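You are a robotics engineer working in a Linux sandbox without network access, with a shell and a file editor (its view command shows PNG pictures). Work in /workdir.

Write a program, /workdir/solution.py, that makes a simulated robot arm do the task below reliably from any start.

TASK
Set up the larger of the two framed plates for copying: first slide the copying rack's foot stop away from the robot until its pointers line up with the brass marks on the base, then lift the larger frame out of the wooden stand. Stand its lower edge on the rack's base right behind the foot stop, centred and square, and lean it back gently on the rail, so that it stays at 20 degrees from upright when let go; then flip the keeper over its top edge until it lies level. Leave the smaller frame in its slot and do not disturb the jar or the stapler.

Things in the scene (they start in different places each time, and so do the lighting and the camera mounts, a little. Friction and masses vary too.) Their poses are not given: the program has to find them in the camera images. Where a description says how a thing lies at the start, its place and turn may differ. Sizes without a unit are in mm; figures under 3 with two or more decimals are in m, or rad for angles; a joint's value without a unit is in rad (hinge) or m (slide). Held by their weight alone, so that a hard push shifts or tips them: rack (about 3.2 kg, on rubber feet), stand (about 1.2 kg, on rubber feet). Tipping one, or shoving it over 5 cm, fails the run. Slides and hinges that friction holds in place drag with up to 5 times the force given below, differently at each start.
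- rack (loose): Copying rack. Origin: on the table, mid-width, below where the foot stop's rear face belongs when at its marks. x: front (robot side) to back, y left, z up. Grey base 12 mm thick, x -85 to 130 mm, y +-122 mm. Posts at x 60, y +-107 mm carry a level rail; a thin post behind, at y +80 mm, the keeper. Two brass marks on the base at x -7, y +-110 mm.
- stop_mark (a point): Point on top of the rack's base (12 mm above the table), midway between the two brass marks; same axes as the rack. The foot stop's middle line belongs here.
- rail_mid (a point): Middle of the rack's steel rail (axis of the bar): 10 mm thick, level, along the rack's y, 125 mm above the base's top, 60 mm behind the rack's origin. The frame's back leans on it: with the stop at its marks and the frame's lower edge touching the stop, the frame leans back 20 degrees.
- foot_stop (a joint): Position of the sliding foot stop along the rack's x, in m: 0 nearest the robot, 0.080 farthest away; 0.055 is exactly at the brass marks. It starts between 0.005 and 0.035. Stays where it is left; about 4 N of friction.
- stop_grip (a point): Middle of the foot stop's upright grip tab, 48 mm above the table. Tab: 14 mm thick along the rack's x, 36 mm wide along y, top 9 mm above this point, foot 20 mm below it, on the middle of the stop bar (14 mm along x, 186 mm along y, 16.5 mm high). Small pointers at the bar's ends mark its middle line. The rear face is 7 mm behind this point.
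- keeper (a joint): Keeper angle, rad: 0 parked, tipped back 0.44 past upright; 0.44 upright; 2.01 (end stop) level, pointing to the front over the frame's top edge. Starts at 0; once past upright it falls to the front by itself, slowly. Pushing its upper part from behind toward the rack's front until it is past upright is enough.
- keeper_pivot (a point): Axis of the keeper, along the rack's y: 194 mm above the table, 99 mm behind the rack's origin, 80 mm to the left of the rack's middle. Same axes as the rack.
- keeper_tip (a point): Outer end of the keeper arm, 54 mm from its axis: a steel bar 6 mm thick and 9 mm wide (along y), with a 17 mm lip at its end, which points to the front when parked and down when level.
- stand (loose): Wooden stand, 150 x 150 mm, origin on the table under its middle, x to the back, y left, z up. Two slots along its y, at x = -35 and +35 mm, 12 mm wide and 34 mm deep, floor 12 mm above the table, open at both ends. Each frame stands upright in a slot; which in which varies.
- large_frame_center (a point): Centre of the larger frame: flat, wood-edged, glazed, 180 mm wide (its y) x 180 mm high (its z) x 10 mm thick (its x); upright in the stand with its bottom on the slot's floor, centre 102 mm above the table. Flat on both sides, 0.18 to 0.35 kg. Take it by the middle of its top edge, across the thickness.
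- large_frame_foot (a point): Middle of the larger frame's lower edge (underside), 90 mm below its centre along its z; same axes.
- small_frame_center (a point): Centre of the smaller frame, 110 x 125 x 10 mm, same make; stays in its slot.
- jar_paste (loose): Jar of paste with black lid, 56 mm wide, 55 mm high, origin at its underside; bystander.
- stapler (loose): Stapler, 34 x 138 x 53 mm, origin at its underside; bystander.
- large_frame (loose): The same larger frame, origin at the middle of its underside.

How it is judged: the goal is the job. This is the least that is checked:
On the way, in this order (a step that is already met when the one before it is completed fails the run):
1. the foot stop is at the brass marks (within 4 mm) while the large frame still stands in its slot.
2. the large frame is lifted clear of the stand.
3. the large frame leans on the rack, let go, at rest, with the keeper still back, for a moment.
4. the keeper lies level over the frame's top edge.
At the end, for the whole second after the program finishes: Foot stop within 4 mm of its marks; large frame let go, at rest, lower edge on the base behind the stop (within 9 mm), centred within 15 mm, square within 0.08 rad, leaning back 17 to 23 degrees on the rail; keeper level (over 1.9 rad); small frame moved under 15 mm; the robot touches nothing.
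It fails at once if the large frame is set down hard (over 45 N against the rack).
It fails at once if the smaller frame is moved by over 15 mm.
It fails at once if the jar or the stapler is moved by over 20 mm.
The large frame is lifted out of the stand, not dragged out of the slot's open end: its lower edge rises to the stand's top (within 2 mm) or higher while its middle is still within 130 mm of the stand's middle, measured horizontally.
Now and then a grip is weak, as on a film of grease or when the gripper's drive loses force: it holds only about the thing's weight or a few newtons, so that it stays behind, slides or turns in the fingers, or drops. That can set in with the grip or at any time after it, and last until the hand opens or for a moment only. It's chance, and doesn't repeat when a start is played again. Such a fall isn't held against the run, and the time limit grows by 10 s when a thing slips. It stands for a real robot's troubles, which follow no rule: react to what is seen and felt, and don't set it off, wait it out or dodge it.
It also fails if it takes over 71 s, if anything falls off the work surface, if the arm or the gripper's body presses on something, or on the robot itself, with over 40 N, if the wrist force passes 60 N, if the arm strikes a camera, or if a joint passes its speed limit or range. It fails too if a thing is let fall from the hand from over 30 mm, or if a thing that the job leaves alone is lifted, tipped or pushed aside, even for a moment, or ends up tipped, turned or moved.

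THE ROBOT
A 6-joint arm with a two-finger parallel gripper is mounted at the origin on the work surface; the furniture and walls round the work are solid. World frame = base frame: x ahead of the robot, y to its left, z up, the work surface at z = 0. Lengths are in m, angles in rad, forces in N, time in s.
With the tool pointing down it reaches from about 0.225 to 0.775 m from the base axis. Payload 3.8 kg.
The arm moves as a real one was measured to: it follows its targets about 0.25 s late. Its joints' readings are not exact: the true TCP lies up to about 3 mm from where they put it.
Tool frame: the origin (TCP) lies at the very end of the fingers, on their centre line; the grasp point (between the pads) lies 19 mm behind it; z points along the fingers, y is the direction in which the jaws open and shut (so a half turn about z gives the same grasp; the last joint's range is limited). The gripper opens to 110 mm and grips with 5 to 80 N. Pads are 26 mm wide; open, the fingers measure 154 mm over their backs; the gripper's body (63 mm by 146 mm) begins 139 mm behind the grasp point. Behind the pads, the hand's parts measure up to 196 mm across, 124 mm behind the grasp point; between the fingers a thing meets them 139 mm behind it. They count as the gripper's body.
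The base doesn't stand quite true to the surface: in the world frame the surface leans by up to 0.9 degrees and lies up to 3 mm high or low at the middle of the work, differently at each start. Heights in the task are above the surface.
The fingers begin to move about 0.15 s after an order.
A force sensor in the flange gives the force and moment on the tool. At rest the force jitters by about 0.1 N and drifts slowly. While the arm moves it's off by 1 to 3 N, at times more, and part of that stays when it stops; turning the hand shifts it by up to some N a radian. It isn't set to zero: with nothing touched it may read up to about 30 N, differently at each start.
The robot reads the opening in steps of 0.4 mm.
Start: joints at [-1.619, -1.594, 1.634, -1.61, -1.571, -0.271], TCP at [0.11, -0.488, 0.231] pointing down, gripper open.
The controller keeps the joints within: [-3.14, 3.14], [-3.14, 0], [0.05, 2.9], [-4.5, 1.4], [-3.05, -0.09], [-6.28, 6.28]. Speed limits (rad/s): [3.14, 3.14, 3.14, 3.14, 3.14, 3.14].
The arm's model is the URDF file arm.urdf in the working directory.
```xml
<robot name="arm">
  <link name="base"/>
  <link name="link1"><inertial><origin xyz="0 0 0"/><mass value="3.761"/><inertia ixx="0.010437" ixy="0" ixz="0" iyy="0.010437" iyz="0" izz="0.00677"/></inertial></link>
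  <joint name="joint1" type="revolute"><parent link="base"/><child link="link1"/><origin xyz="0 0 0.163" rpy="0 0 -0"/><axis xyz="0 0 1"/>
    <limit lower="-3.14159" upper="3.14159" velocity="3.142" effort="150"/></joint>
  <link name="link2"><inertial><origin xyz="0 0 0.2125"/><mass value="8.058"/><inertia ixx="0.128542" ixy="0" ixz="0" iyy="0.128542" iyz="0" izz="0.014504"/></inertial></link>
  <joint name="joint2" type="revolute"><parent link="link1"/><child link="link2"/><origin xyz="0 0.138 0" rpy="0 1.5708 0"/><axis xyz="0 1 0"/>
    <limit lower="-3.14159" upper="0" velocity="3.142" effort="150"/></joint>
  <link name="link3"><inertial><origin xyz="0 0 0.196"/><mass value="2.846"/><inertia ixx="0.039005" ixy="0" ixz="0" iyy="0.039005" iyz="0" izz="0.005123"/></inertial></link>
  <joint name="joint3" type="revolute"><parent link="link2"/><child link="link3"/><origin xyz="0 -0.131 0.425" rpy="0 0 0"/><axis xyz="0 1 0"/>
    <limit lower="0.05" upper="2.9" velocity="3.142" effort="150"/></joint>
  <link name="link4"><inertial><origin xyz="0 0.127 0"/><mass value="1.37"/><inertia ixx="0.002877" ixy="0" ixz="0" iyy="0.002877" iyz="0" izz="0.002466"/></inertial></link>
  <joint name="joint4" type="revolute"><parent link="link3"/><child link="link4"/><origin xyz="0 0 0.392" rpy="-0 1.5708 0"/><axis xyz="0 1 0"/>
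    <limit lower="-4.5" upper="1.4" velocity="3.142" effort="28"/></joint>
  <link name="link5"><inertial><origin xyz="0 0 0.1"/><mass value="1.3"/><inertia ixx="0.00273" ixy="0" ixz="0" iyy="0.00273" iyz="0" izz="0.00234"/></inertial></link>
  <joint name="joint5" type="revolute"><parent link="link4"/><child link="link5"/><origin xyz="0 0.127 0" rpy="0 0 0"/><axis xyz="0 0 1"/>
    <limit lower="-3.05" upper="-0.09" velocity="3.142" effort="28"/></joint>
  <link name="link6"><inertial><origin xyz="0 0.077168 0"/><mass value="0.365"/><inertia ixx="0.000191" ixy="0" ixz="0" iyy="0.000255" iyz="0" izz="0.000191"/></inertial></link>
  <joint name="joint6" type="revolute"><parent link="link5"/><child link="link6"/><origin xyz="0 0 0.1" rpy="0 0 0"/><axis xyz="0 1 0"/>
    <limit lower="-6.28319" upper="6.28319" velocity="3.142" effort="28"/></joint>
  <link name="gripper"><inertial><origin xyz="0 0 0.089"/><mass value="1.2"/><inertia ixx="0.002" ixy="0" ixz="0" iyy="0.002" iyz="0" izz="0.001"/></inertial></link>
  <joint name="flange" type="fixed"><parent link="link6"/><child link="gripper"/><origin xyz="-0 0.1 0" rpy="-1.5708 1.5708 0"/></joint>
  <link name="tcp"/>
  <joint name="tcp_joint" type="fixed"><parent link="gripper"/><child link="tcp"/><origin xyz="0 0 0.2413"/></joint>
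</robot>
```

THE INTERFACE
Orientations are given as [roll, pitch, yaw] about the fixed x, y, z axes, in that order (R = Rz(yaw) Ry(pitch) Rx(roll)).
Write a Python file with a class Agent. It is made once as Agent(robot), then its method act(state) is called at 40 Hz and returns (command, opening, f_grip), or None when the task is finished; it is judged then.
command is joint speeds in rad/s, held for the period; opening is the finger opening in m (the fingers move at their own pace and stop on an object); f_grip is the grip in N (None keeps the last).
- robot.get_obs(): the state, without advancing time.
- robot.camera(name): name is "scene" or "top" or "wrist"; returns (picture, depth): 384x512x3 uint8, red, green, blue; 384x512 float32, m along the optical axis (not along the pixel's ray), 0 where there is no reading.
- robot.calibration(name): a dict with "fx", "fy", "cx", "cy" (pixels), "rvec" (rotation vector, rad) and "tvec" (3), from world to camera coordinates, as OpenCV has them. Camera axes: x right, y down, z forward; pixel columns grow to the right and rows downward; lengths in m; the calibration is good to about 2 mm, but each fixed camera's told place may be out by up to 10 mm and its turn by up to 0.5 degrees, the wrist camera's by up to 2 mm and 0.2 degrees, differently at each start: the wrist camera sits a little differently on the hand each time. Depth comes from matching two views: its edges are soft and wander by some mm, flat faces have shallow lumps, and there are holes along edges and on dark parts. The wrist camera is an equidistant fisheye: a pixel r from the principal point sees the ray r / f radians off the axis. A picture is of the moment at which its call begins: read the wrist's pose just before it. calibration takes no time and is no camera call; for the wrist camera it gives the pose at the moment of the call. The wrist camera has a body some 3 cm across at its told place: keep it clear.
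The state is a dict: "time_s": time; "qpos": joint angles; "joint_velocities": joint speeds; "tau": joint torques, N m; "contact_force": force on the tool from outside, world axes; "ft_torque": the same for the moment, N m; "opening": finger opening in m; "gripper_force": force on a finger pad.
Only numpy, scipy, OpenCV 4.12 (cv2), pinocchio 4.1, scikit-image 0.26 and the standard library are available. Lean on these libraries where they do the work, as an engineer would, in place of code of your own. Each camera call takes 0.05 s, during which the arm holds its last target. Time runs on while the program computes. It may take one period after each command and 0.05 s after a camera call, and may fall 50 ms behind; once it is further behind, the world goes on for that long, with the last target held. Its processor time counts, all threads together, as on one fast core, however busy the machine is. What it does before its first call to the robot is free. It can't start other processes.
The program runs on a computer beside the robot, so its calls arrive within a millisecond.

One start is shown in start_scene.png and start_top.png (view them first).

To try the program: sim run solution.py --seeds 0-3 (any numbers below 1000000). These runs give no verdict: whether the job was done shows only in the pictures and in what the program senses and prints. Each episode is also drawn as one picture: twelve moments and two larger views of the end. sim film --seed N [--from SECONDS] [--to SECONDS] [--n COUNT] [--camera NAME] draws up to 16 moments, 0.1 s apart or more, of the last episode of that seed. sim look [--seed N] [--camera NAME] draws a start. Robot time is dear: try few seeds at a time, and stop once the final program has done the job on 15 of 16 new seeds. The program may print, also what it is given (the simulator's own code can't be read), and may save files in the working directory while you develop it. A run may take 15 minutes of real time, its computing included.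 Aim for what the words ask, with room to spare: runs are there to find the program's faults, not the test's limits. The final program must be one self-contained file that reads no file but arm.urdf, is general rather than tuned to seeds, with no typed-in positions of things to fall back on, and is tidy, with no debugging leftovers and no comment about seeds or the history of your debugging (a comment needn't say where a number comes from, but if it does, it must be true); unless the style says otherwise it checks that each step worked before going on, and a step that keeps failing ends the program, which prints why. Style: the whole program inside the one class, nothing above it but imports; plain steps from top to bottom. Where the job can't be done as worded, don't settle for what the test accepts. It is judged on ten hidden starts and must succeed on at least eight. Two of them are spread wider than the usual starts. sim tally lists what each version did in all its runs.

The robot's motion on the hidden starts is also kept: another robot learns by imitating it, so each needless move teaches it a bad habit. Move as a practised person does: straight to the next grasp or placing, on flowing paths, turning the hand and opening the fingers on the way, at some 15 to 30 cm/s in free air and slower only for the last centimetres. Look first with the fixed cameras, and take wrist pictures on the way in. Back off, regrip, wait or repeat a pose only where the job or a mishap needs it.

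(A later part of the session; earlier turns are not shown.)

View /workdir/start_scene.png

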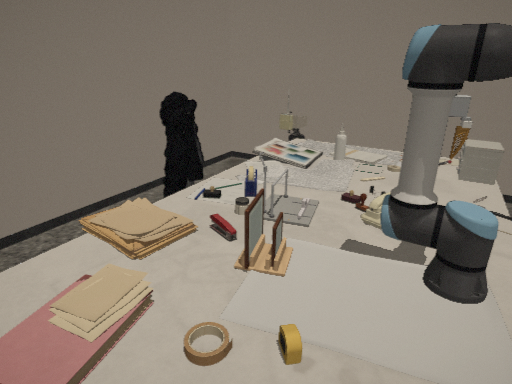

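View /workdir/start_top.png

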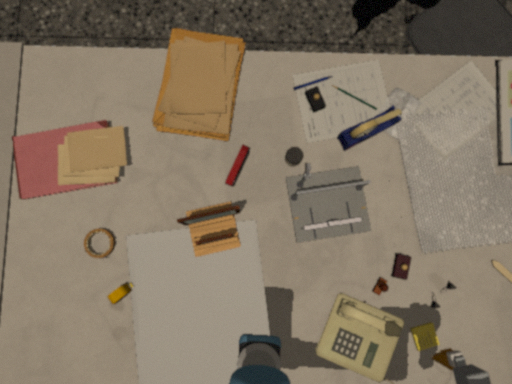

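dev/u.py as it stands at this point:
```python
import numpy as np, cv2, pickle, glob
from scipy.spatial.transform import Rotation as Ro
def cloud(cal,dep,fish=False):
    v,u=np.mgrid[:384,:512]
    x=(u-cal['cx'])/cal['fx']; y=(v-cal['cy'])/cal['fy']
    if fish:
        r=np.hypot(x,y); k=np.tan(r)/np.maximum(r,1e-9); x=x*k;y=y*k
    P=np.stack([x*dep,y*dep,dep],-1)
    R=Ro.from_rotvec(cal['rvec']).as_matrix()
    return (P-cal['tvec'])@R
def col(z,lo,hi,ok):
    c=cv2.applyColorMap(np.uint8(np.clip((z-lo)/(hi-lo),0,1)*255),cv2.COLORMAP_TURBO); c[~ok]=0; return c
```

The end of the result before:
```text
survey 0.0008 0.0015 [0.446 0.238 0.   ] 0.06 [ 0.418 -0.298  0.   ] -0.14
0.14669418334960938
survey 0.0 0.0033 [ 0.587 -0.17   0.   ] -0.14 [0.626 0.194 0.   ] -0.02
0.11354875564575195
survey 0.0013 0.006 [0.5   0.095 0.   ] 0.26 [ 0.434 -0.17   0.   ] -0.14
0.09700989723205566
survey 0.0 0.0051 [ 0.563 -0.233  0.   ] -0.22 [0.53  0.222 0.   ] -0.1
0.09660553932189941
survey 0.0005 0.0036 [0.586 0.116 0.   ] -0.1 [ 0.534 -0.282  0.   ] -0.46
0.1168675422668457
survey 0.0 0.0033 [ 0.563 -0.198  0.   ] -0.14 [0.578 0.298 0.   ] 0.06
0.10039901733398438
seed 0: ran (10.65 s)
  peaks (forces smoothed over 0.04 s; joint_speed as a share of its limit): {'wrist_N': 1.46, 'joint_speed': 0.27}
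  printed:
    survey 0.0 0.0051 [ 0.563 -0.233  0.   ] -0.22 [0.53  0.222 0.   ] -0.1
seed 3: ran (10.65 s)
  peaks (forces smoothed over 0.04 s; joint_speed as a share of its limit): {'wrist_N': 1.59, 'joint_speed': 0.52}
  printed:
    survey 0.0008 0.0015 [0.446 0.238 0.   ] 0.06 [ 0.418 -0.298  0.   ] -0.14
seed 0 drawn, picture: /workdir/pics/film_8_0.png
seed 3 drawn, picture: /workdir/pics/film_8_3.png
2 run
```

```bash
cd /workdir/dev; cat > v2.py <<'E'
from u import *
import pinocchio as pin
m=pin.buildModelFromUrdf('../arm.urdf');da=m.createData()
for n,f in enumerate(sorted(glob.glob('../data/fly*'))):
    d=pickle.load(open(f,'rb'));o=[]
    for tag,st,cal,im,dep in d['pics']:
        P=cloud(cal,dep,True)
        o.append(np.vstack([im[...,::-1],col(P[...,2],-.02,.08 if tag[0]=='r' else .22,dep>0)]))
    cv2.imwrite('ab'[n]+'.png',np.vstack([np.hstack([o[i] for i in(0,1,2,3)]),np.hstack([o[i] for i in (5,6,7,8)])]))
    L=d['log'];t=np.array([l[0]['time_s'] for l in L]);q=np.array([l[0]['qpos'] for l in L]);qc=np.array([l[1] for l in L])
    print(np.round(np.diff(t)[np.diff(t)>.026],3))
    for i in range(0,len(L),8):
        pin.framesForwardKinematics(m,da,q[i]);a=da.oMf[m.getFrameId('tcp')].translation.copy()
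        pin.framesForwardKinematics(m,da,qc[i]);b=da.oMf[m.getFrameId('tcp')].translation.copy()
        if n==0:print(round(t[i],3),(a*1000).round(1),(b*1000).round(1),L[i][0]['contact_force'].round(1),round(L[i][0]['opening'],4))
    for lag in np.arange(.1,.35,.025):
        print(round(lag,3),np.sqrt(np.mean([(np.interp(t-lag,t,qc[:,j])-q[:,j])**2 for j in range(6)],1)).round(4))
E
python3 v2.py
```

View /workdir/dev/a.png

View /workdir/dev/b.png

```text
[0.125 0.075 0.075 0.075 0.075 0.075 0.075 0.075 0.075]
0.0 [ 110.5 -487.6  231.1] [ 110.5 -487.6  231.1] [  9.1  17.7 -29.6] 0.1104
0.3 [ 110.5 -487.6  231.5] [ 112.3 -486.5  237.2] [  8.8  17.5 -29.9] 0.1104
0.5 [ 113.1 -486.   237. ] [ 125.7 -477.9  250.5] [  8.4  17.3 -30.1] 0.11
0.7 [ 124.9 -478.7  248.4] [ 150.5 -462.2  263.9] [  7.3  17.1 -30. ] 0.11
0.9 [ 147.4 -464.7  260.7] [ 184.3 -440.6  270. ] [  7.9  16.7 -29.9] 0.11
1.1 [ 179.3 -444.8  267.7] [ 224.9 -414.8  270. ] [  8.9  17.2 -29.9] 0.11
1.3 [ 218.3 -420.4  269.5] [ 270.1 -386.1  270. ] [  7.7  16.9 -30. ] 0.11
1.5 [ 262.2 -392.8  269.9] [ 317.4 -355.9  270. ] [  9.8  18.4 -29.8] 0.11
1.7 [ 308.7 -363.4  270. ] [ 364.8 -325.7  270. ] [  9.9  17.1 -29.9] 0.11
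1.9 [ 355.6 -333.6  270.1] [ 410. -297.  270.] [ 10.9  16.8 -29.7] 0.11
2.1 [ 400.6 -304.8  270.2] [ 450.6 -271.2  270. ] [ 10.2  17.  -28.7] 0.11
2.3 [ 441.6 -278.4  270.2] [ 484.4 -249.7  270. ] [ 10.7  18.1 -28.9] 0.11
2.55 [ 480.2 -253.2  269.5] [ 509.1 -233.9  260.6] [ 10.8  16.6 -29.5] 0.11
2.75 [ 503.5 -238.2  260.7] [ 522.6 -225.3  236.3] [ 11.7  17.6 -29.9] 0.11
3.0 [ 520.1 -227.3  234.1] [ 524.4 -224.2  203.1] [ 11.1  15.2 -28.9] 0.11
3.2 [ 523.9 -225.1  207.3] [ 524.4 -224.2  166.9] [ 11.1  16.1 -29. ] 0.11
3.45 [ 524.7 -224.6  166.8] [ 524.4 -224.2  133.7] [ 11.1  16.7 -28.7] 0.11
3.65 [ 524.8 -224.5  139.4] [ 524.4 -224.2  109.4] [ 10.9  16.7 -29.9] 0.11
3.9 [ 524.5 -224.3  111.8] [ 524.4 -224.2  100. ] [ 11.7  16.1 -30.6] 0.11
4.1 [ 524.4 -224.2  102.9] [ 524.4 -224.2  100. ] [ 11.5  16.4 -29.6] 0.0651
4.3 [ 524.4 -224.2  100.6] [ 524.4 -224.2  100. ] [ 11.7  16.7 -29.2] 0.0504
4.5 [ 524.4 -224.2  100.1] [ 524.4 -224.2  100. ] [ 11.8  16.7 -29.3] 0.05
4.7 [ 524.4 -224.2  100. ] [ 524.4 -224.2  100. ] [ 11.4  17.  -29.4] 0.05
4.95 [ 525.  -224.3   99.3] [ 531.3 -225.7   91.2] [ 11.4  17.  -29.2] 0.0409
5.15 [ 530.9 -225.7   91.9] [ 541.9 -228.1   77.6] [  9.6  16.3 -30.1] 0.0143
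5.35 [ 539.2 -227.5   81.1] [ 543.9 -228.5   75. ] [ 11.6  17.1 -28.9] 0.0139
5.55 [ 542.8 -228.3   76.4] [ 543.9 -228.5   75. ] [ 11.4  16.6 -28.9] 0.0139
5.75 [ 543.7 -228.5   75.3] [ 543.9 -228.5   75. ] [ 11.3  16.5 -29.6] 0.0139
6.0 [ 543.8 -228.5   76.6] [ 543.9 -228.5   96.3] [ 12.1  17.1 -30. ] 0.023
6.2 [ 543.9 -228.6   95.9] [ 543.9 -228.5  147.2] [ 11.3  16.5 -30.7] 0.0592
6.4 [ 544.8 -229.2  139.6] [ 543.9 -228.5  207.8] [ 11.   16.6 -31.7] 0.0599
6.6 [ 545.5 -229.6  195.6] [ 543.8 -224.5  258.7] [ 10.9  15.6 -30.4] 0.0599
6.8 [ 545.1 -223.8  245.4] [ 542.9 -195.2  280. ] [ 11.1  15.2 -29.4] 0.0599
7.0 [ 543.9 -197.8  271.3] [ 541.3 -143.6  280. ] [ 11.4  15.7 -28.8] 0.0599
7.2 [ 542.7 -150.9  278.2] [539.2 -77.1 280. ] [ 10.8  15.8 -29.3] 0.0599
7.4 [541.4 -88.4 279.8] [537.   -3.3 280. ] [ 10.9  16.6 -28. ] 0.0599
7.6 [539.8 -17.3 280.1] [534.7  70.6 280. ] [ 11.2  16.7 -30.5] 0.0599
7.8 [537.6  55.  280.1] [532.6 137.  280. ] [ 11.6  17.8 -29.5] 0.0599
8.0 [535.2 121.5 280.1] [531.  188.6 280. ] [  9.8  16.7 -29.7] 0.0599
8.25 [532.4 180.9 279.1] [530.1 218.  267.1] [ 11.2  16.1 -29.1] 0.0599
8.45 [531.  209.  267.7] [530.  222.  240.6] [ 10.   17.6 -28.4] 0.0599
8.7 [530.4 220.1 242.6] [530.  222.  218.6] [ 10.9  16.5 -28.8] 0.0599
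8.9 [530.1 221.6 224.3] [530. 222. 215.] [ 10.7  16.6 -30.2] 0.0599
9.1 [530.  221.9 217.1] [530. 222. 215.] [ 10.4  17.1 -29.5] 0.0599
9.3 [530.  222.  215.4] [530. 222. 215.] [ 10.9  16.9 -29.2] 0.0599
0.1 [0.0432 0.0144 0.028  0.0317 0.     0.0518]
0.125 [0.0355 0.0119 0.0232 0.0262 0.     0.0427]
0.15 [0.0279 0.0094 0.0184 0.0208 0.     0.0335]
0.175 [0.0203 0.007  0.0139 0.0155 0.     0.0244]
0.2 [0.0129 0.0047 0.0097 0.0106 0.     0.0155]
0.225 [0.0063 0.0031 0.0069 0.007  0.     0.0074]
0.25 [0.0055 0.0032 0.0073 0.007  0.     0.0063]
0.275 [0.0118 0.0049 0.0105 0.0107 0.     0.014 ]
0.3 [0.0191 0.0071 0.0148 0.0156 0.     0.0228]
0.325 [0.0266 0.0095 0.0195 0.0209 0.     0.0318]
[0.125 0.075 0.075 0.075 0.075 0.075 0.075 0.075 0.075]
0.1 [0.0787 0.0342 0.0321 0.0359 0.0001 0.0792]
0.125 [0.0648 0.0282 0.0265 0.0297 0.0001 0.0652]
0.15 [0.0509 0.0223 0.0211 0.0235 0.0001 0.0512]
0.175 [0.0371 0.0165 0.0158 0.0174 0.0001 0.0373]
0.2 [0.0237 0.0111 0.0111 0.0118 0.0001 0.0238]
0.225 [0.0119 0.007  0.0078 0.0075 0.0001 0.012 ]
0.25 [0.0108 0.0071 0.0083 0.0075 0.0001 0.0109]
0.275 [0.022  0.0113 0.012  0.0117 0.0001 0.0222]
0.3 [0.0353 0.0167 0.0169 0.0174 0.0001 0.0355]
0.325 [0.0489 0.0224 0.0222 0.0234 0.0001 0.0492]
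```

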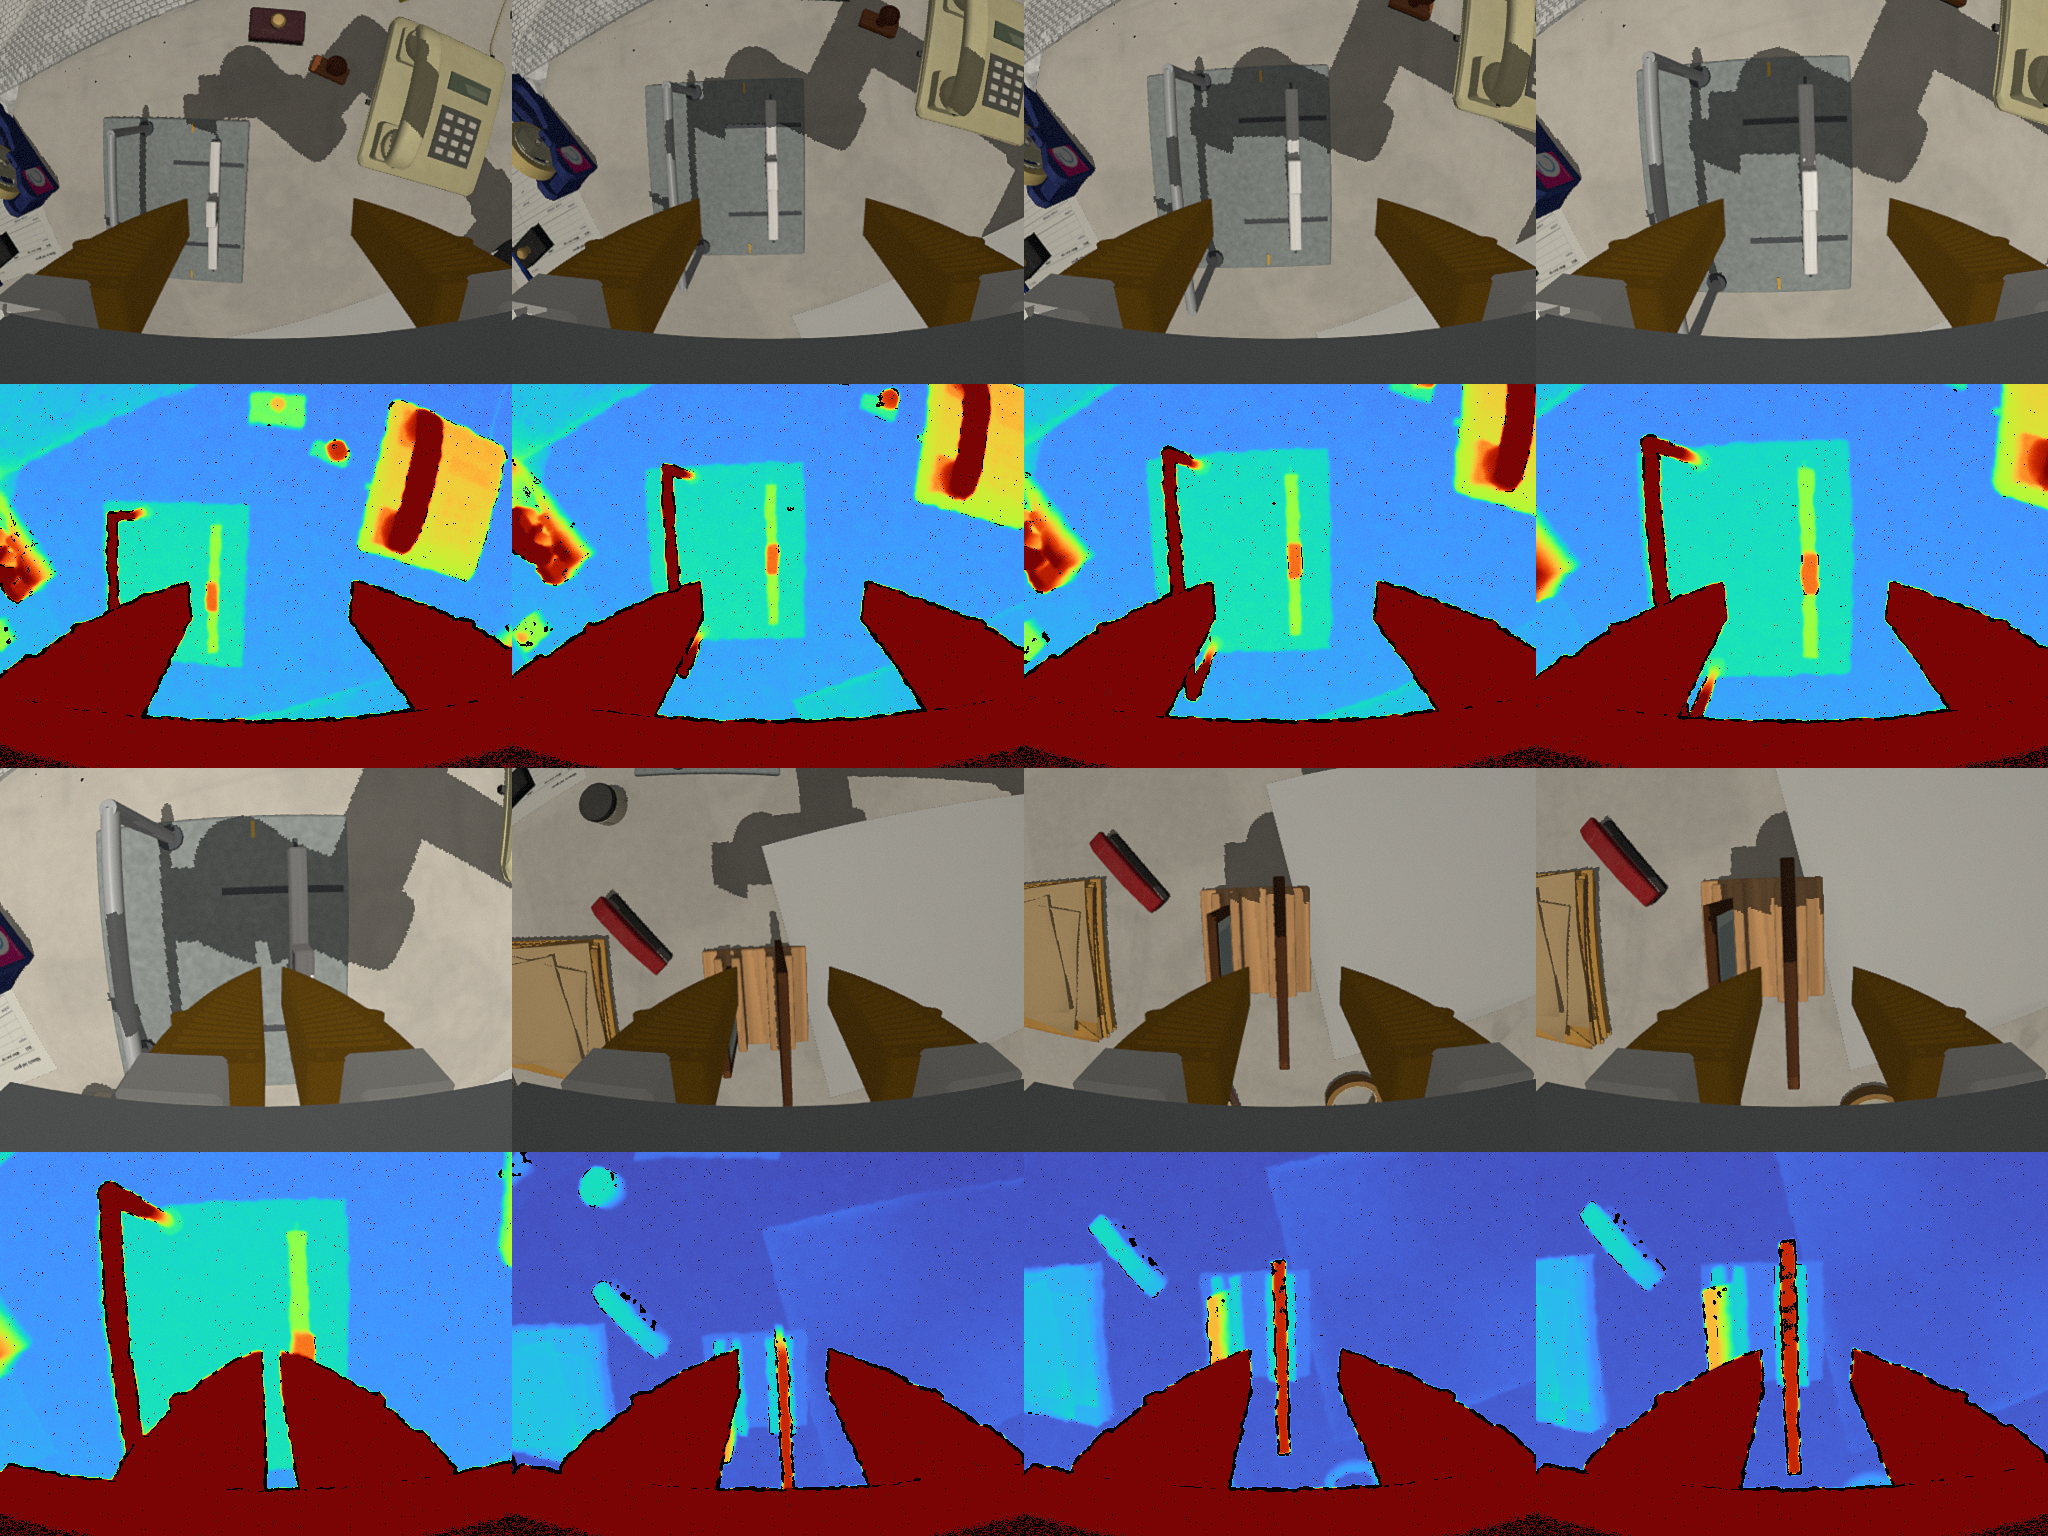

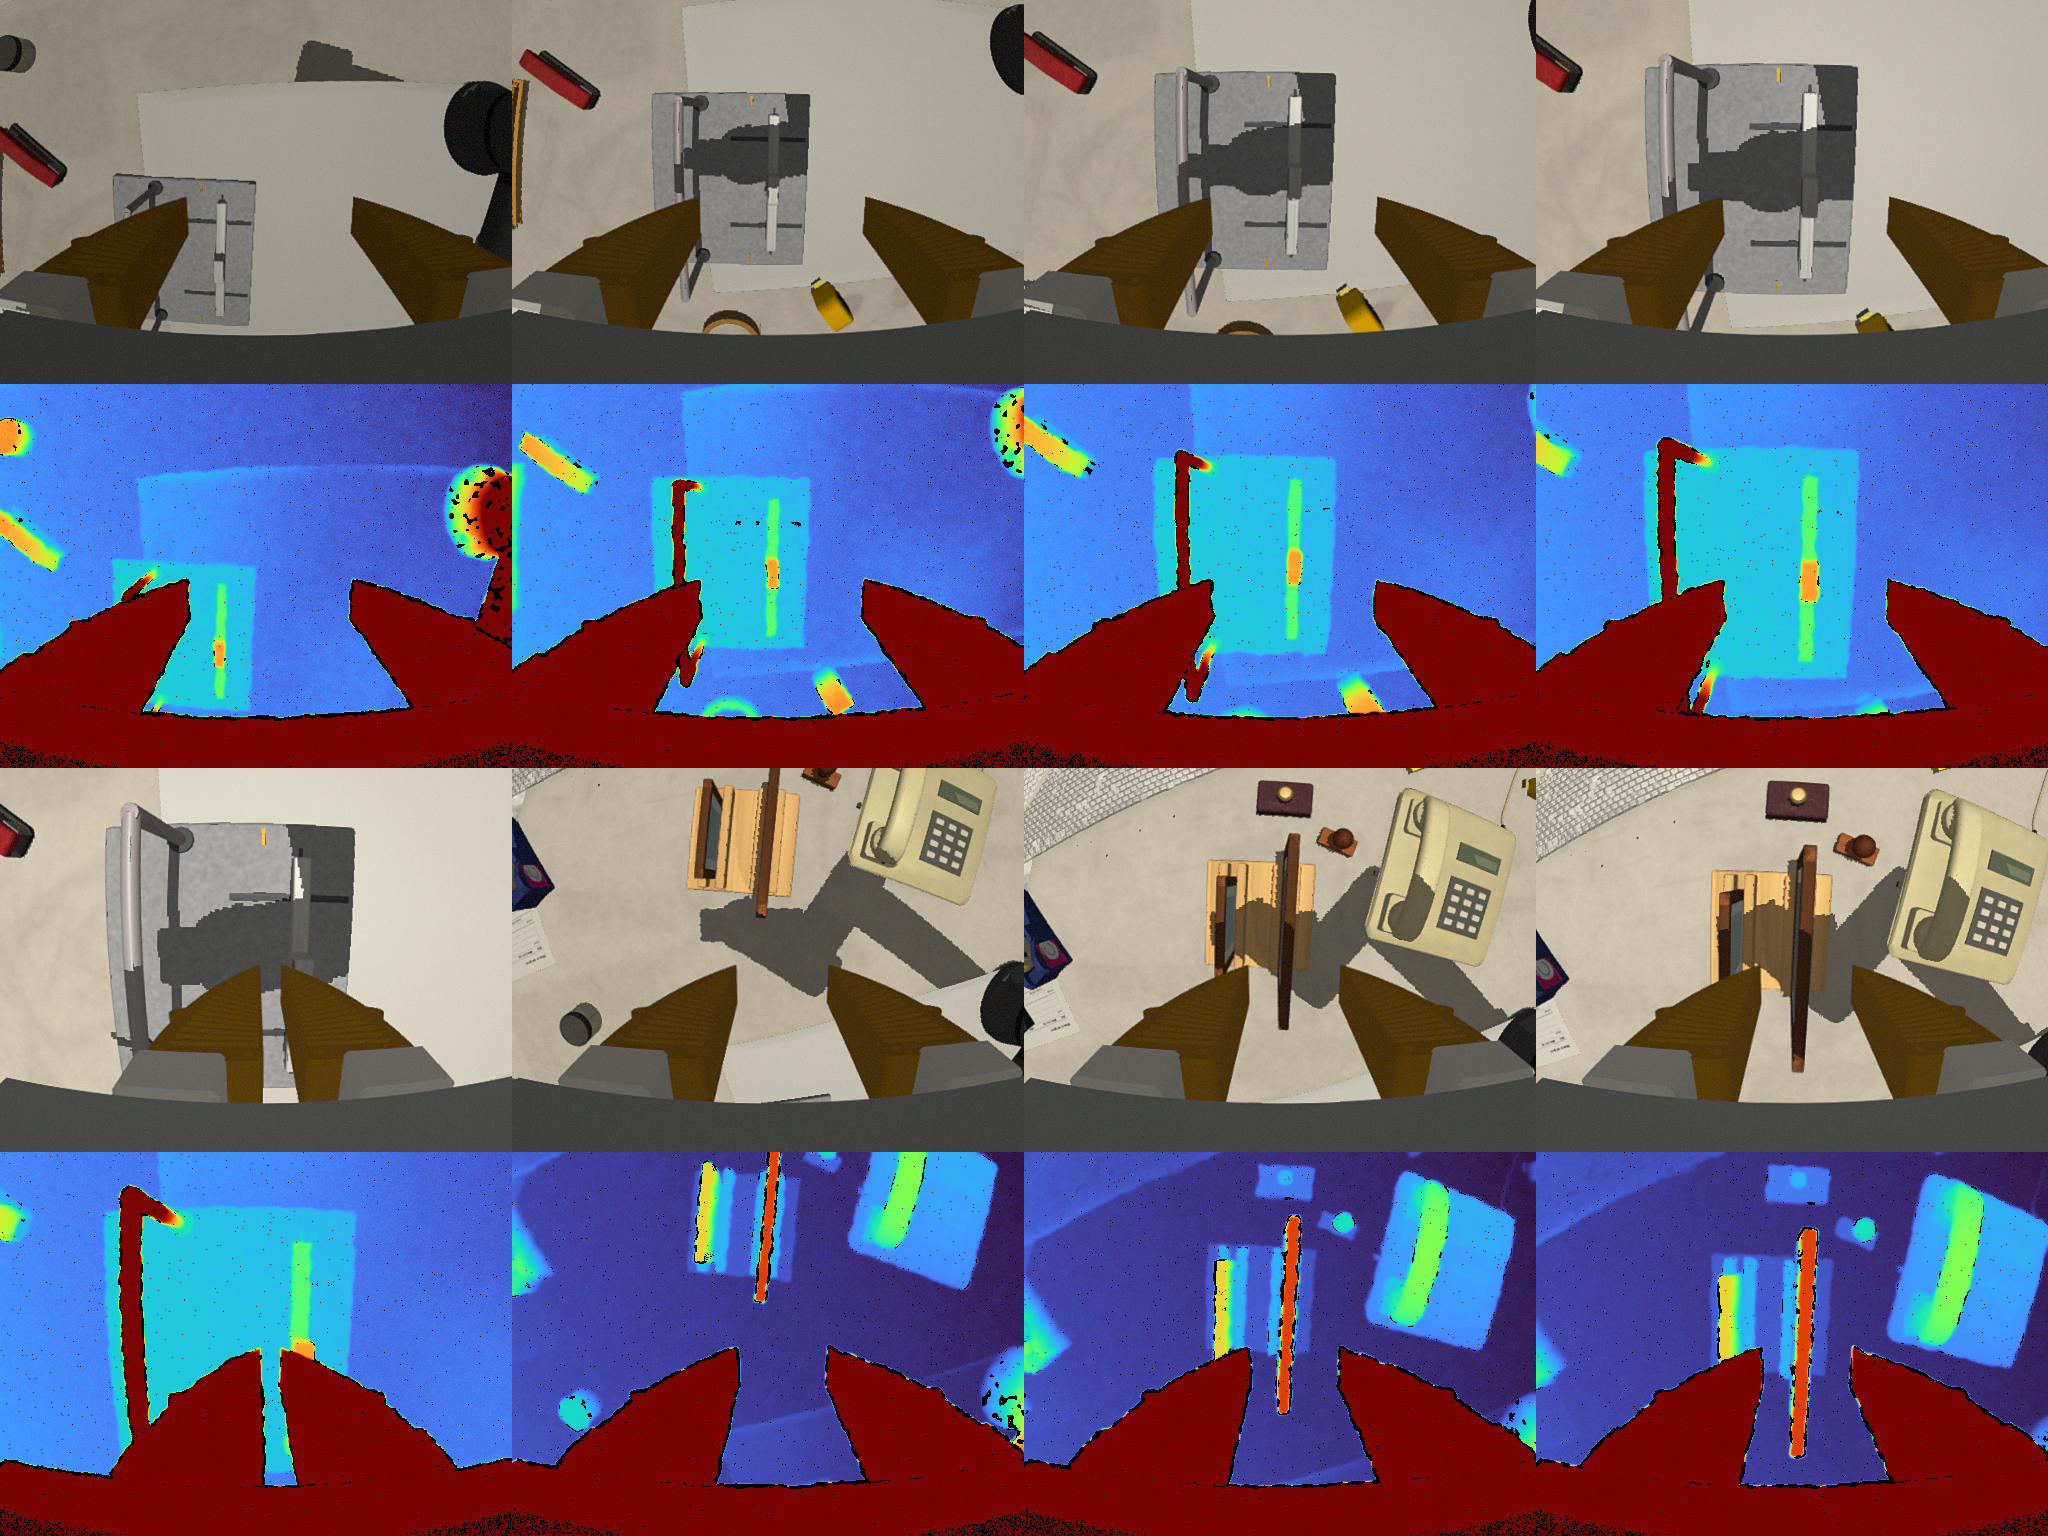

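```bash
cd /workdir; cat > solution.py <<'E'
import cv2
import numpy as np
import pinocchio as pin
from scipy import ndimage


class Agent:
    """Sets the foot stop, leans the large frame on the copying rack and flips the keeper.

    The steps are generators: each `yield` is one control period. Poses are pinocchio SE3.
    A frame's pose has its origin in the middle of its lower edge.
    """

    DT = 0.025
    # Hand pointing down, jaws along a thing's x, wrist camera on the thing's right.
    DOWN = np.array([[0.0, 1, 0], [1, 0, 0], [0, 0, -1]])
    FAST = 0.27  # speed in free air
    TRIES = 3

    BASE_TOP = 0.012
    MARK_X, MARK_Y = -0.007, 0.110
    BAR_TOP, TAB_TOP, STOP_HALF = 0.0285, 0.057, 0.007
    RAIL_X, RAIL_Z, RAIL_RADIUS = 0.060, 0.137, 0.005
    PIVOT = np.array([0.099, 0.080, 0.194])
    FRAME_SIZE, FRAME_HALF_THICK = 0.180, 0.005
    SLOT_FLOOR, STAND_TOP = 0.012, 0.046
    BITE = 0.030  # how far the fingers reach down the frame; the rail begins at 0.040

    class Failure(Exception):
        """A step cannot be done."""

    def __init__(self, robot):
        cv2.setNumThreads(1)
        self.model = pin.buildModelFromUrdf("arm.urdf")
        self.data = self.model.createData()
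        self.tcp = self.model.getFrameId("tcp")
        self.robot = robot
        self.rays = {name: self.pixel_rays(name) for name in ("top", "scene", "wrist")}
        self.state = robot.get_obs()
        self.q = np.array(self.state["qpos"])
        self.goal = self.to_vector(self.hand_now())
        self.strokes = []
        self.clock = 0.0
        self.opening, self.grip = 0.11, 30.0
        self.script = self.job()

    def act(self, state):
        self.state = state
        try:
            next(self.script)
        except StopIteration:
            return None
        except self.Failure as why:
            print(f"Giving up: {why}")
            return None
        self.clock += self.DT
        speed = (self.ik(self.to_pose(self.target())) - self.q) / self.DT
        speed /= max(1.0, np.abs(speed).max() / 2.2)
        self.q = self.q + speed * self.DT
        return speed, self.opening, self.grip

    # ---------------------------------------------------------------- the job

    def job(self):
        self.survey()
        yield from self.set_stop()
        yield from self.take_frame()
        yield from self.carry_frame()
        yield from self.lean_frame()
        yield from self.flip_keeper()

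    def set_stop(self):
        self.opening = 0.09
        yield from self.move(self.hand(self.rack, -0.03, 0, 0.24))
        self.stroke(self.hand(self.rack, -0.03, 0, 0.15), 0.15)
        yield from self.wait(0.6)
        print("rack", self.see_rack())
        self.opening = 0.04
        yield from self.move(self.hand(self.rack, self.stop_x, 0, 0.07), 0.15)
        yield from self.move(self.hand(self.rack, self.stop_x, 0, 0.030), 0.08)
        yield from self.settle(0.005)
        yield from self.close(40)
        for _ in range(3):
            yield from self.move(self.shifted(self.rack, self.MARK_X - self.stop_x, 0, 0), 0.05, 0.25)
            yield from self.settle(0.0004)
            print("rack", self.see_rack(), self.stop_x, self.rack.actInv(self.hand_now()).translation)
            if abs(self.MARK_X - self.stop_x) < 0.001:
                break
        self.opening = 0.022
        yield from self.wait(0.2)
        yield from self.move(self.hand(self.rack, self.MARK_X - 0.003, 0, 0.26))
        print("rack", self.see_rack(), self.stop_x)

    def take_frame(self):
        self.opening = 0.065
        yield from self.move(self.hand(self.frame, 0, 0, 0.25))
        self.stroke(self.hand(self.frame, 0, 0, 0.215), 0.1)
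        yield from self.wait(0.45)
        print("frame", self.see_frame())
        self.opening = 0.04
        yield from self.move(self.hand(self.frame, 0, 0, 0.20), 0.1, 0.25)
        yield from self.move(self.hand(self.frame, 0, 0, self.FRAME_SIZE - self.BITE), 0.1, 0.3)
        yield from self.settle(0.004)
        yield from self.close(30)
        self.held = self.hand_now().actInv(self.frame)
        print("held", self.see_held())

    def carry_frame(self):
        above = self.rack * self.se3(0.011, 0, 0)
        height = self.carry_height(self.frame, above)
        print("height", height)
        yield from self.move(self.frame * self.se3(0, 0, height - self.SLOT_FLOOR) * self.held.inverse(), 0.18)
        print("held", self.see_held())
        yield from self.move(above * self.se3(0, 0, height) * self.held.inverse())
        print("held", self.see_held())

    def lean_frame(self):
        yield from self.move(self.on_rack(0.005, 0.022, 0.27), 0.13)
        yield from self.move(self.on_rack(0.0015, 0.003, 0.31), 0.04, 0.3)
        print("held", self.see_held())
        yield from self.move(self.on_rack(0.001, -0.006, 0.31), 0.006, 0.2, until=self.wait(0))
        yield from self.wait(0.2)
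        zero = self.state["contact_force"].copy()
        for _ in range(80):
            if (self.state["contact_force"] - zero)[2] > 2.5:
                break
            yield
        self.halt()
        lift = self.rack.actInv(self.hand_now()).translation[2] - self.rack.actInv(self.on_rack(0.001, 0, 0.31)).translation[2]
        print("touch", lift)
        yield from self.move(self.on_rack(0.001, lift, self.rest_lean(0.001)), 0.02, 0.25)
        yield from self.settle(0.0005)
        self.opening = 0.035
        yield from self.wait(0.3)
        yield from self.move(self.to_pose(self.goal) * self.se3(0, 0, -0.05), 0.15, 0.3)
        self.look("wrist")

    def flip_keeper(self):
        self.opening = 0.11
        x, y, z = self.PIVOT
        yield from self.move(self.hand(self.rack, x - 0.012, 0.02, z + 0.028), 0.15, 0.3)
        self.look("wrist")
        yield from self.move(self.hand(self.rack, x - 0.012, y, z + 0.028), 0.15, 0.3)
        self.look("wrist")
        yield from self.move(self.hand(self.rack, x - 0.065, y, z + 0.028), 0.08, 0.3)
        self.look("wrist")
        yield from self.wait(0.15)
        yield from self.move(self.shifted(self.rack, -0.01, 0, 0.04), 0.1, 0.3)
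        for _ in range(5):
            self.look("wrist")
            yield from self.wait(0.3)
        self.look("scene")

    def close(self, force):
        """Shut the fingers and wait until they have stopped."""
        self.opening, self.grip = 0.0, force
        yield from self.wait(0.2)
        for _ in range(40):
            before = self.state["opening"]
            yield from self.wait(0.05)
            if before < 0.02 and abs(before - self.state["opening"]) < 0.0005:
                break

    # ---------------------------------------------------------------- geometry

    @staticmethod
    def se3(x, y, z, roll=0.0, lean=0.0, yaw=0.0):
        return pin.SE3(pin.rpy.rpyToMatrix(roll, lean, yaw), np.array([x, y, z], float))

    @staticmethod
    def local(body, points):
        return (points - body.translation) @ body.rotation

    def hand(self, body, x, y, z):
        """Hand pose square to a thing, with the TCP at a point of that thing."""
        return body * pin.SE3(self.DOWN, np.array([x, y, z], float))

    def shifted(self, body, x, y, z):
        """The hand's goal, shifted along a thing's axes."""
        pose = self.to_pose(self.goal)
        return pin.SE3(pose.rotation, pose.translation + body.rotation @ [x, y, z])

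    def on_rack(self, gap, lift, lean):
        """Hand pose that holds the frame `gap` behind the stop and `lift` above the base."""
        x = self.stop_x + self.STOP_HALF + gap + self.FRAME_HALF_THICK * np.cos(lean)
        z = self.BASE_TOP + lift + self.FRAME_HALF_THICK * np.sin(lean)
        return self.rack * self.se3(x, 0, z, lean=lean) * self.held.inverse()

    def rest_lean(self, gap):
        """Lean at which a frame standing `gap` behind the stop meets the rail."""
        run = self.RAIL_X - (self.stop_x + self.STOP_HALF + gap + 1.9 * self.FRAME_HALF_THICK)
        rise = self.RAIL_Z - self.BASE_TOP
        return np.arctan2(run, rise) - np.arcsin(self.RAIL_RADIUS / np.hypot(run, rise))

    def carry_height(self, start, end):
        """Lowest height of the frame's lower edge that clears everything on the straight way."""
        rail = np.linspace([self.RAIL_X, -0.115, 0.145], [self.RAIL_X, 0.115, 0.145], 12)
        keeper = np.linspace([0.095, 0.08, 0.255], [0.125, 0.08, 0.255], 3)
        parts = np.vstack([rail, keeper]) @ self.rack.rotation.T + self.rack.translation
        on_rack = (np.abs(self.local(self.rack, self.clutter)[:, :2] - [0.025, 0]) < [0.13, 0.145]).all(1)
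        on_stand = (np.abs(self.local(start, self.clutter)[:, :2]) < [0.04, 0.13]).all(1)
        things = np.vstack([parts, self.clutter[~on_rack & ~on_stand], self.neighbours])
        top = self.TAB_TOP
        for v in np.linspace(self.to_vector(self.hand(start, 0, 0, 0)), self.to_vector(self.hand(end, 0, 0, 0)), 25):
            under = (np.abs(self.local(self.se3(*v), things)[:, :2]) < [0.035, 0.12]).all(1)
            top = things[under, 2].max(initial=top)
        return top + 0.04

    # ---------------------------------------------------------------- seeing

    def pixel_rays(self, name):
        """Every pixel's ray in camera axes, scaled to unit depth."""
        cal = self.robot.calibration(name)
        v, u = np.mgrid[:384, :512]
        x, y = (u - cal["cx"]) / cal["fx"], (v - cal["cy"]) / cal["fy"]
        if name == "wrist":
            angle = np.maximum(np.hypot(x, y), 1e-9)
            x, y = x * np.tan(angle) / angle, y * np.tan(angle) / angle
        return np.dstack([x, y, np.ones_like(x)])

    def look(self, name):
        """Take a picture: colours, each pixel's world point (NaN if none), camera and hand pose."""
        hand = self.fk(self.robot.get_obs()["qpos"])
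        cal = self.robot.calibration(name)
        picture, depth = self.robot.camera(name)
        camera = pin.SE3(pin.exp3(np.array(cal["rvec"])), np.array(cal["tvec"])).inverse()
        points = self.rays[name] * np.where(depth > 0, depth, np.nan)[..., None]
        points = points.reshape(-1, 3) @ camera.rotation.T + camera.translation
        return picture, points, camera, hand

    @staticmethod
    def fit_plane(points, bands):
        """Robust z = a x + b y + c, refitted to the points within each band in turn."""
        A = np.c_[points[:, :2], np.ones(len(points))]
        plane = np.array([0, 0, np.median(points[:, 2])])
        for band in bands:
            near = np.abs(A @ plane - points[:, 2]) < band
            plane = np.linalg.lstsq(A[near], points[near, 2], rcond=None)[0]
        return plane

    def survey(self):
        """Find the large frame and the rack roughly, in a height map from the fixed cameras."""
        cell, corner, shape = 0.004, np.array([0.1, -0.6]), np.array([200, 300])
        height = np.zeros(shape)
        for name in ("top", "scene"):
            points = self.look(name)[1]
            index = (points[:, :2] - corner) / cell
            keep = ((index >= 0) & (index < shape)).all(1) & (points[:, 2] > -0.05)
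            points, index = points[keep], index[keep].astype(int)
            table = self.fit_plane(points[::10], (0.02, 0.01, 0.006))
            np.maximum.at(height, tuple(index.T), points[:, 2] - points[:, :2] @ table[:2] - table[2])
        cells = np.dstack([corner + cell * (np.moveaxis(np.indices(shape), 0, -1) + 0.5), height])
        allowed = ndimage.distance_transform_edt(height < 0.29) * cell > 0.04  # not the arm

        def search(what, parts):
            """Pose whose model points lie nearest to cells of the right height."""
            gaps = [np.minimum(ndimage.distance_transform_edt(~(allowed & (height > low) & (height < high))) * cell, 0.025)
                    for low, high, _ in parts]
            centres = cells[gaps[0] < 0.009][:, :2]
            best, pose = 0.012 * sum(len(model) for _, _, model in parts), None
            for yaw in np.arange(-1.3, 1.31, 0.04):
                turn = pin.rpy.rpyToMatrix(0, 0, yaw)[:2, :2]
                cost = np.zeros(len(centres))
                for gap, (_, _, model) in zip(gaps, parts):
                    index = ((centres[:, None] + model @ turn.T - corner) / cell).astype(int).clip(0, shape - 1)
                    cost += gap[index[..., 0], index[..., 1]].sum(1)
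                if cost.min(initial=np.inf) < best:
                    best, pose = cost.min(), self.se3(*centres[cost.argmin()], 0, yaw=yaw)
            if pose is None:
                raise self.Failure(f"the fixed cameras do not show {what}")
            return pose

        edge = search("the large frame upright", [(0.16, 0.215, np.linspace([0, -0.09], [0, 0.09], 15))])
        self.frame = edge * self.se3(0, 0, self.SLOT_FLOOR)
        self.clutter = cells[allowed & (height > self.TAB_TOP)]
        allowed &= (np.abs(self.local(edge, cells)[..., :2]) > [0.03, 0.11]).any(-1)
        rail = search("the rack", [(0.11, 0.16, np.linspace([0, -0.11], [0, 0.11], 15)),
                                   (0.165, 0.27, np.tile([0.045, 0.08], (4, 1)))])
        self.rack = rail * self.se3(-self.RAIL_X, 0, 0)

    def see_rack(self):
        """Refine the rack from its base and brass marks, and measure the stop. Returns the marks seen."""
        picture, world, camera, _ = self.look("wrist")
        x, y, z = self.local(self.rack, world).T
        base = np.flatnonzero((np.abs(x + 0.005) < 0.06) & (np.abs(y) < 0.10) & (np.abs(z - self.BASE_TOP) < 0.025))[::3]
        if len(base) < 300:
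            return 0
        a, b, c = self.fit_plane(np.c_[x[base], y[base], z[base]], (0.008, 0.004, 0.002))
        rack = self.rack * self.se3(0, 0, c - self.BASE_TOP, roll=np.arctan(b), lean=-np.arctan(a))

        red, green, blue = np.moveaxis(picture.astype(np.float32), 2, 0)
        warmth = ((red - blue) / (red + green + blue + 30)).ravel()
        warmth -= np.median(warmth[base])
        near = (np.abs(x - self.MARK_X) < 0.04) & (np.abs(np.abs(y) - self.MARK_Y) < 0.045)
        near &= np.abs(z - a * x - b * y - c) < 0.005
        labels, count = ndimage.label((near & (warmth > 0.09)).reshape(picture.shape[:2]), np.ones((3, 3)))
        pixels = np.flatnonzero(labels)
        eye = rack.actInv(camera)
        spots = []
        for label in range(1, count + 1):
            blob = pixels[labels.ravel()[pixels] == label]
            rays = self.rays["wrist"].reshape(-1, 3)[blob] @ eye.rotation.T
            spot = eye.translation + rays * ((self.BASE_TOP - eye.translation[2]) / rays[:, 2:])
            if len(blob) >= 4 and np.ptp(spot[:, 0]) < 0.009 and 0.006 < np.ptp(spot[:, 1]) < 0.025:
                spots.append(np.average(spot, axis=0, weights=warmth[blob]))
        pairs = [(left, right) for left in spots for right in spots
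                 if left[1] > right[1] and abs(np.linalg.norm(left - right) - 2 * self.MARK_Y) < 0.006]
        single = [s for s in spots if np.hypot(s[0] - self.MARK_X, s[1] + self.MARK_Y) < 0.015]
        if pairs:
            left, right = pairs[0]
            yaw = np.arctan2(right[0] - left[0], left[1] - right[1])
            rack = rack * self.se3(*(left + right)[:2] / 2, 0, yaw=yaw) * self.se3(-self.MARK_X, 0, 0)
        elif single:
            rack = rack * self.se3(single[0][0] - self.MARK_X, 0, 0)
        else:
            return 0

        x, y, z = self.local(rack, world).T
        bar = (np.abs(z - self.BAR_TOP) < 0.004) & (np.abs(x + 0.02) < 0.06) & (np.abs(np.abs(y) - 0.058) < 0.028)
        if bar.sum() < 60:
            return 0
        self.rack, self.stop_x = rack, np.percentile(x[bar], [10, 90]).mean()
        return 2 if pairs else 1

    def top_edge(self, points, reach):
        """Points of the frame's top face, out of points in the axes of its expected pose."""
        x, y, z = points.T
        points = points[(np.abs(x) < reach) & (np.abs(y) < 0.09 + reach) & (np.abs(z - self.FRAME_SIZE) < 0.02)]
        if len(points) < 100:
            return None
        return points[np.abs(points[:, 2] - np.percentile(points[:, 2], 70)) < 0.004]

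    def see_frame(self):
        """Refine the standing frame from its top edge. Returns whether all of that was seen."""
        _, world, _, hand = self.look("wrist")
        world = world[self.local(hand, world)[:, 2] > 0.012]
        upright = pin.SE3(self.rack.rotation, self.frame.translation)
        along = upright.actInv(self.frame).rotation[:, 1]
        frame = upright * self.se3(0, 0, 0, yaw=np.arctan2(-along[0], along[1]))
        edge = self.top_edge(self.local(frame, world), 0.04)
        if edge is None:
            return False
        dx, dy, x, y = cv2.fitLine(edge[:, :2] * 1000, cv2.DIST_HUBER, 0, 0.01, 0.001).ravel().astype(float)
        line = self.se3(x / 1000, y / 1000, np.median(edge[:, 2]), yaw=-np.arctan(dx / dy))
        edge = self.local(line, edge)
        right, left = np.percentile(edge[np.abs(edge[:, 0]) < 0.008, 1], [0.3, 99.7])
        print("len", left - right, line.translation[2])
        if abs(left - right - self.FRAME_SIZE) > 0.015:
            return False
        self.frame = frame * line * self.se3(0, (left + right) / 2, -self.FRAME_SIZE)
        x, y, z = self.local(self.frame, world).T
        self.neighbours = world[(np.abs(np.abs(x) - 0.07) < 0.02) & (np.abs(y) < 0.1) & (z > 0.1)][::5]
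        return True

    def see_held(self):
        _, world, _, hand = self.look("wrist")
        p = self.local(hand * self.held, world)
        p = p[(np.abs(p[:, 0]) < 0.004) & (p[:, 1] < -0.022) & (p[:, 1] > -0.13) & (np.abs(p[:, 2] - 0.17) < 0.05)]
        if len(p) < 50:
            return None
        return np.polyfit(p[:, 1], p[:, 2], 1).round(4), np.percentile(p[:, 1], 0.5).round(4), len(p)

    # ---------------------------------------------------------------- moving

    def fk(self, q):
        pin.framesForwardKinematics(self.model, self.data, np.asarray(q))
        return self.data.oMf[self.tcp].copy()

    def ik(self, pose):
        q = self.q.copy()
        for _ in range(3):
            error = pin.log6(self.fk(q).actInv(pose)).vector
            J = pin.computeFrameJacobian(self.model, self.data, q, self.tcp)
            q += J.T @ np.linalg.solve(J @ J.T + 1e-5 * np.eye(6), error)
        return q

    def hand_now(self):
        return self.fk(self.state["qpos"])

    def to_vector(self, pose):
        """Hand pose as x, y, z and roll, pitch, yaw away from pointing down."""
        return np.r_[pose.translation, pin.rpy.matrixToRpy(pose.rotation @ self.DOWN)]

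    def to_pose(self, vector):
        return self.hand(self.se3(*vector), 0, 0, 0)

    def target(self):
        """The goal less what is left of each stroke. Strokes that overlap round the corners."""
        def ramped(t, ramp):
            u = min(max(t / ramp, 0), 1)
            return ramp * (u ** 3 - u ** 4 / 2) + max(t - ramp, 0)

        self.strokes = [s for s in self.strokes if self.clock < s[0] + s[1] + s[2]]
        vector = self.goal.copy()
        for start, span, ramp, step in self.strokes:
            t = self.clock - start
            vector -= step * (1 - (ramped(t, ramp) - ramped(t - span, ramp)) / span)
        return vector

    def stroke(self, pose, speed, ramp=0.4):
        """Start a straight stroke from the last goal to `pose`. Returns the time until it brakes."""
        step = self.to_vector(pose) - self.goal
        span = max(np.linalg.norm(step[:3]) / speed, np.linalg.norm(step[3:]) / 0.9, ramp / 2)
        self.strokes.append((self.clock, span, ramp, step))
        self.goal = self.goal + step
        return span

    def move(self, pose, speed=FAST, ramp=0.4, until=None):
        yield from until or self.wait(self.stroke(pose, speed, ramp))
        if until:
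            self.stroke(pose, speed, ramp)

    def halt(self):
        """Stay where the hand is now, which is short of its target."""
        self.goal, self.strokes = self.target(), []
        self.stroke(self.hand_now(), self.FAST, 0.05)

    def wait(self, seconds):
        for _ in range(round(seconds / self.DT)):
            yield

    def settle(self, tolerance):
        """Wait until the hand is within `tolerance` of its goal, or for 1.5 s."""
        for _ in range(60):
            if np.linalg.norm(self.hand_now().translation - self.goal[:3]) < tolerance:
                return
            yield
E
cd dev; cp ../arm.urdf .; cat > t2.py <<'E'
import sys; sys.path.insert(0,'..')
from u import *
from solution import Agent
import time, pinocchio as pin
np.set_printoptions(precision=4,suppress=True)
c0=pickle.load(open(sorted(glob.glob('../data/cap*'))[0],'rb'))
class R:
    p=None
    def get_obs(s): return s.p[1] if s.p else c0['st']
    def calibration(s,n): return s.p[2] if s.p else c0[n][0]
    def camera(s,n): return s.p[3:]
for f in sorted(glob.glob('../data/fly*')):
    d=pickle.load(open(f,'rb'));r=R();a=Agent(r)
    a.rack=pin.SE3(d['rack']);a.frame=pin.SE3(d['frame'])*a.se3(0,0,.012);a.stop_x=0
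    print(a.rack.translation,a.frame.translation)
    for p in d['pics']:
        r.p=p;t=time.time()
        if p[0][0]=='r': print(p[0],a.see_rack(),a.rack.translation,pin.rpy.matrixToRpy(a.rack.rotation),round(a.stop_x,4),round(time.time()-t,3))
        else: print(p[0],a.see_frame(),a.frame.translation,pin.rpy.matrixToRpy(a.frame.rotation),round(time.time()-t,3))
E
OMP_NUM_THREADS=1 python3 t2.py
```

```text
[ 0.5634 -0.2329  0.    ] [0.53  0.222 0.012]
r0 2 [ 0.5578 -0.2305  0.0015] [ 0.012   0.0001 -0.1824] -0.0408 0.034
r1 2 [ 0.5587 -0.2307  0.0007] [ 0.0099  0.0032 -0.1828] -0.0405 0.022
r2 2 [ 0.5587 -0.2307  0.0005] [ 0.0097  0.0009 -0.183 ] -0.0404 0.021
r3 2 [ 0.5584 -0.2306  0.0002] [ 0.0102 -0.0003 -0.1824] -0.0405 0.022
r4 2 [ 0.5583 -0.2307  0.0001] [ 0.0102 -0.0003 -0.1827] -0.0405 0.019
r5 1 [ 0.5582 -0.2307 -0.0001] [ 0.0102  0.0003 -0.1827] -0.0402 0.019
len 0.14365045303193813 0.18368497089084337
f0 False [0.53  0.222 0.012] [ 0.   0.  -0.1] 0.015
len 0.17231487023217126 0.1834741202899563
f1 True [0.5409 0.2286 0.0156] [ 0.0102 -0.0008 -0.0748] 0.018
len 0.17485419762218318 0.17992296129579338
f2 True [0.5407 0.2286 0.0155] [ 0.0102 -0.0008 -0.0746] 0.018
[0.4461 0.2384 0.    ] [ 0.418 -0.298  0.012]
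r0 2 [ 0.4369  0.2456 -0.0048] [ 0.0062 -0.0122  0.0435] -0.0382 0.026
r1 2 [ 0.4379  0.2454 -0.0056] [ 0.0066 -0.0136  0.0429] -0.0369 0.014
r2 2 [ 0.4379  0.245  -0.0057] [ 0.0067 -0.0148  0.043 ] -0.037 0.014
r3 2 [ 0.4378  0.2448 -0.0056] [ 0.0059 -0.0148  0.0426] -0.0373 0.018
r4 2 [ 0.4379  0.2446 -0.0054] [ 0.0063 -0.0154  0.0418] -0.0373 0.014
r5 1 [ 0.4378  0.2446 -0.0055] [ 0.0068 -0.0151  0.0418] -0.0368 0.016
len 0.13621722118650315 0.17129455635924257
f0 False [ 0.418 -0.298  0.012] [ 0.    0.   -0.14] 0.012
len 0.17551208516012978 0.17138282986337997
f1 True [ 0.4211 -0.3006  0.0034] [ 0.0101 -0.0131 -0.1905] 0.016
len 0.17550609709728326 0.18037049117442866
f2 True [ 0.4208 -0.3009  0.0038] [ 0.01   -0.0131 -0.189 ] 0.021
```

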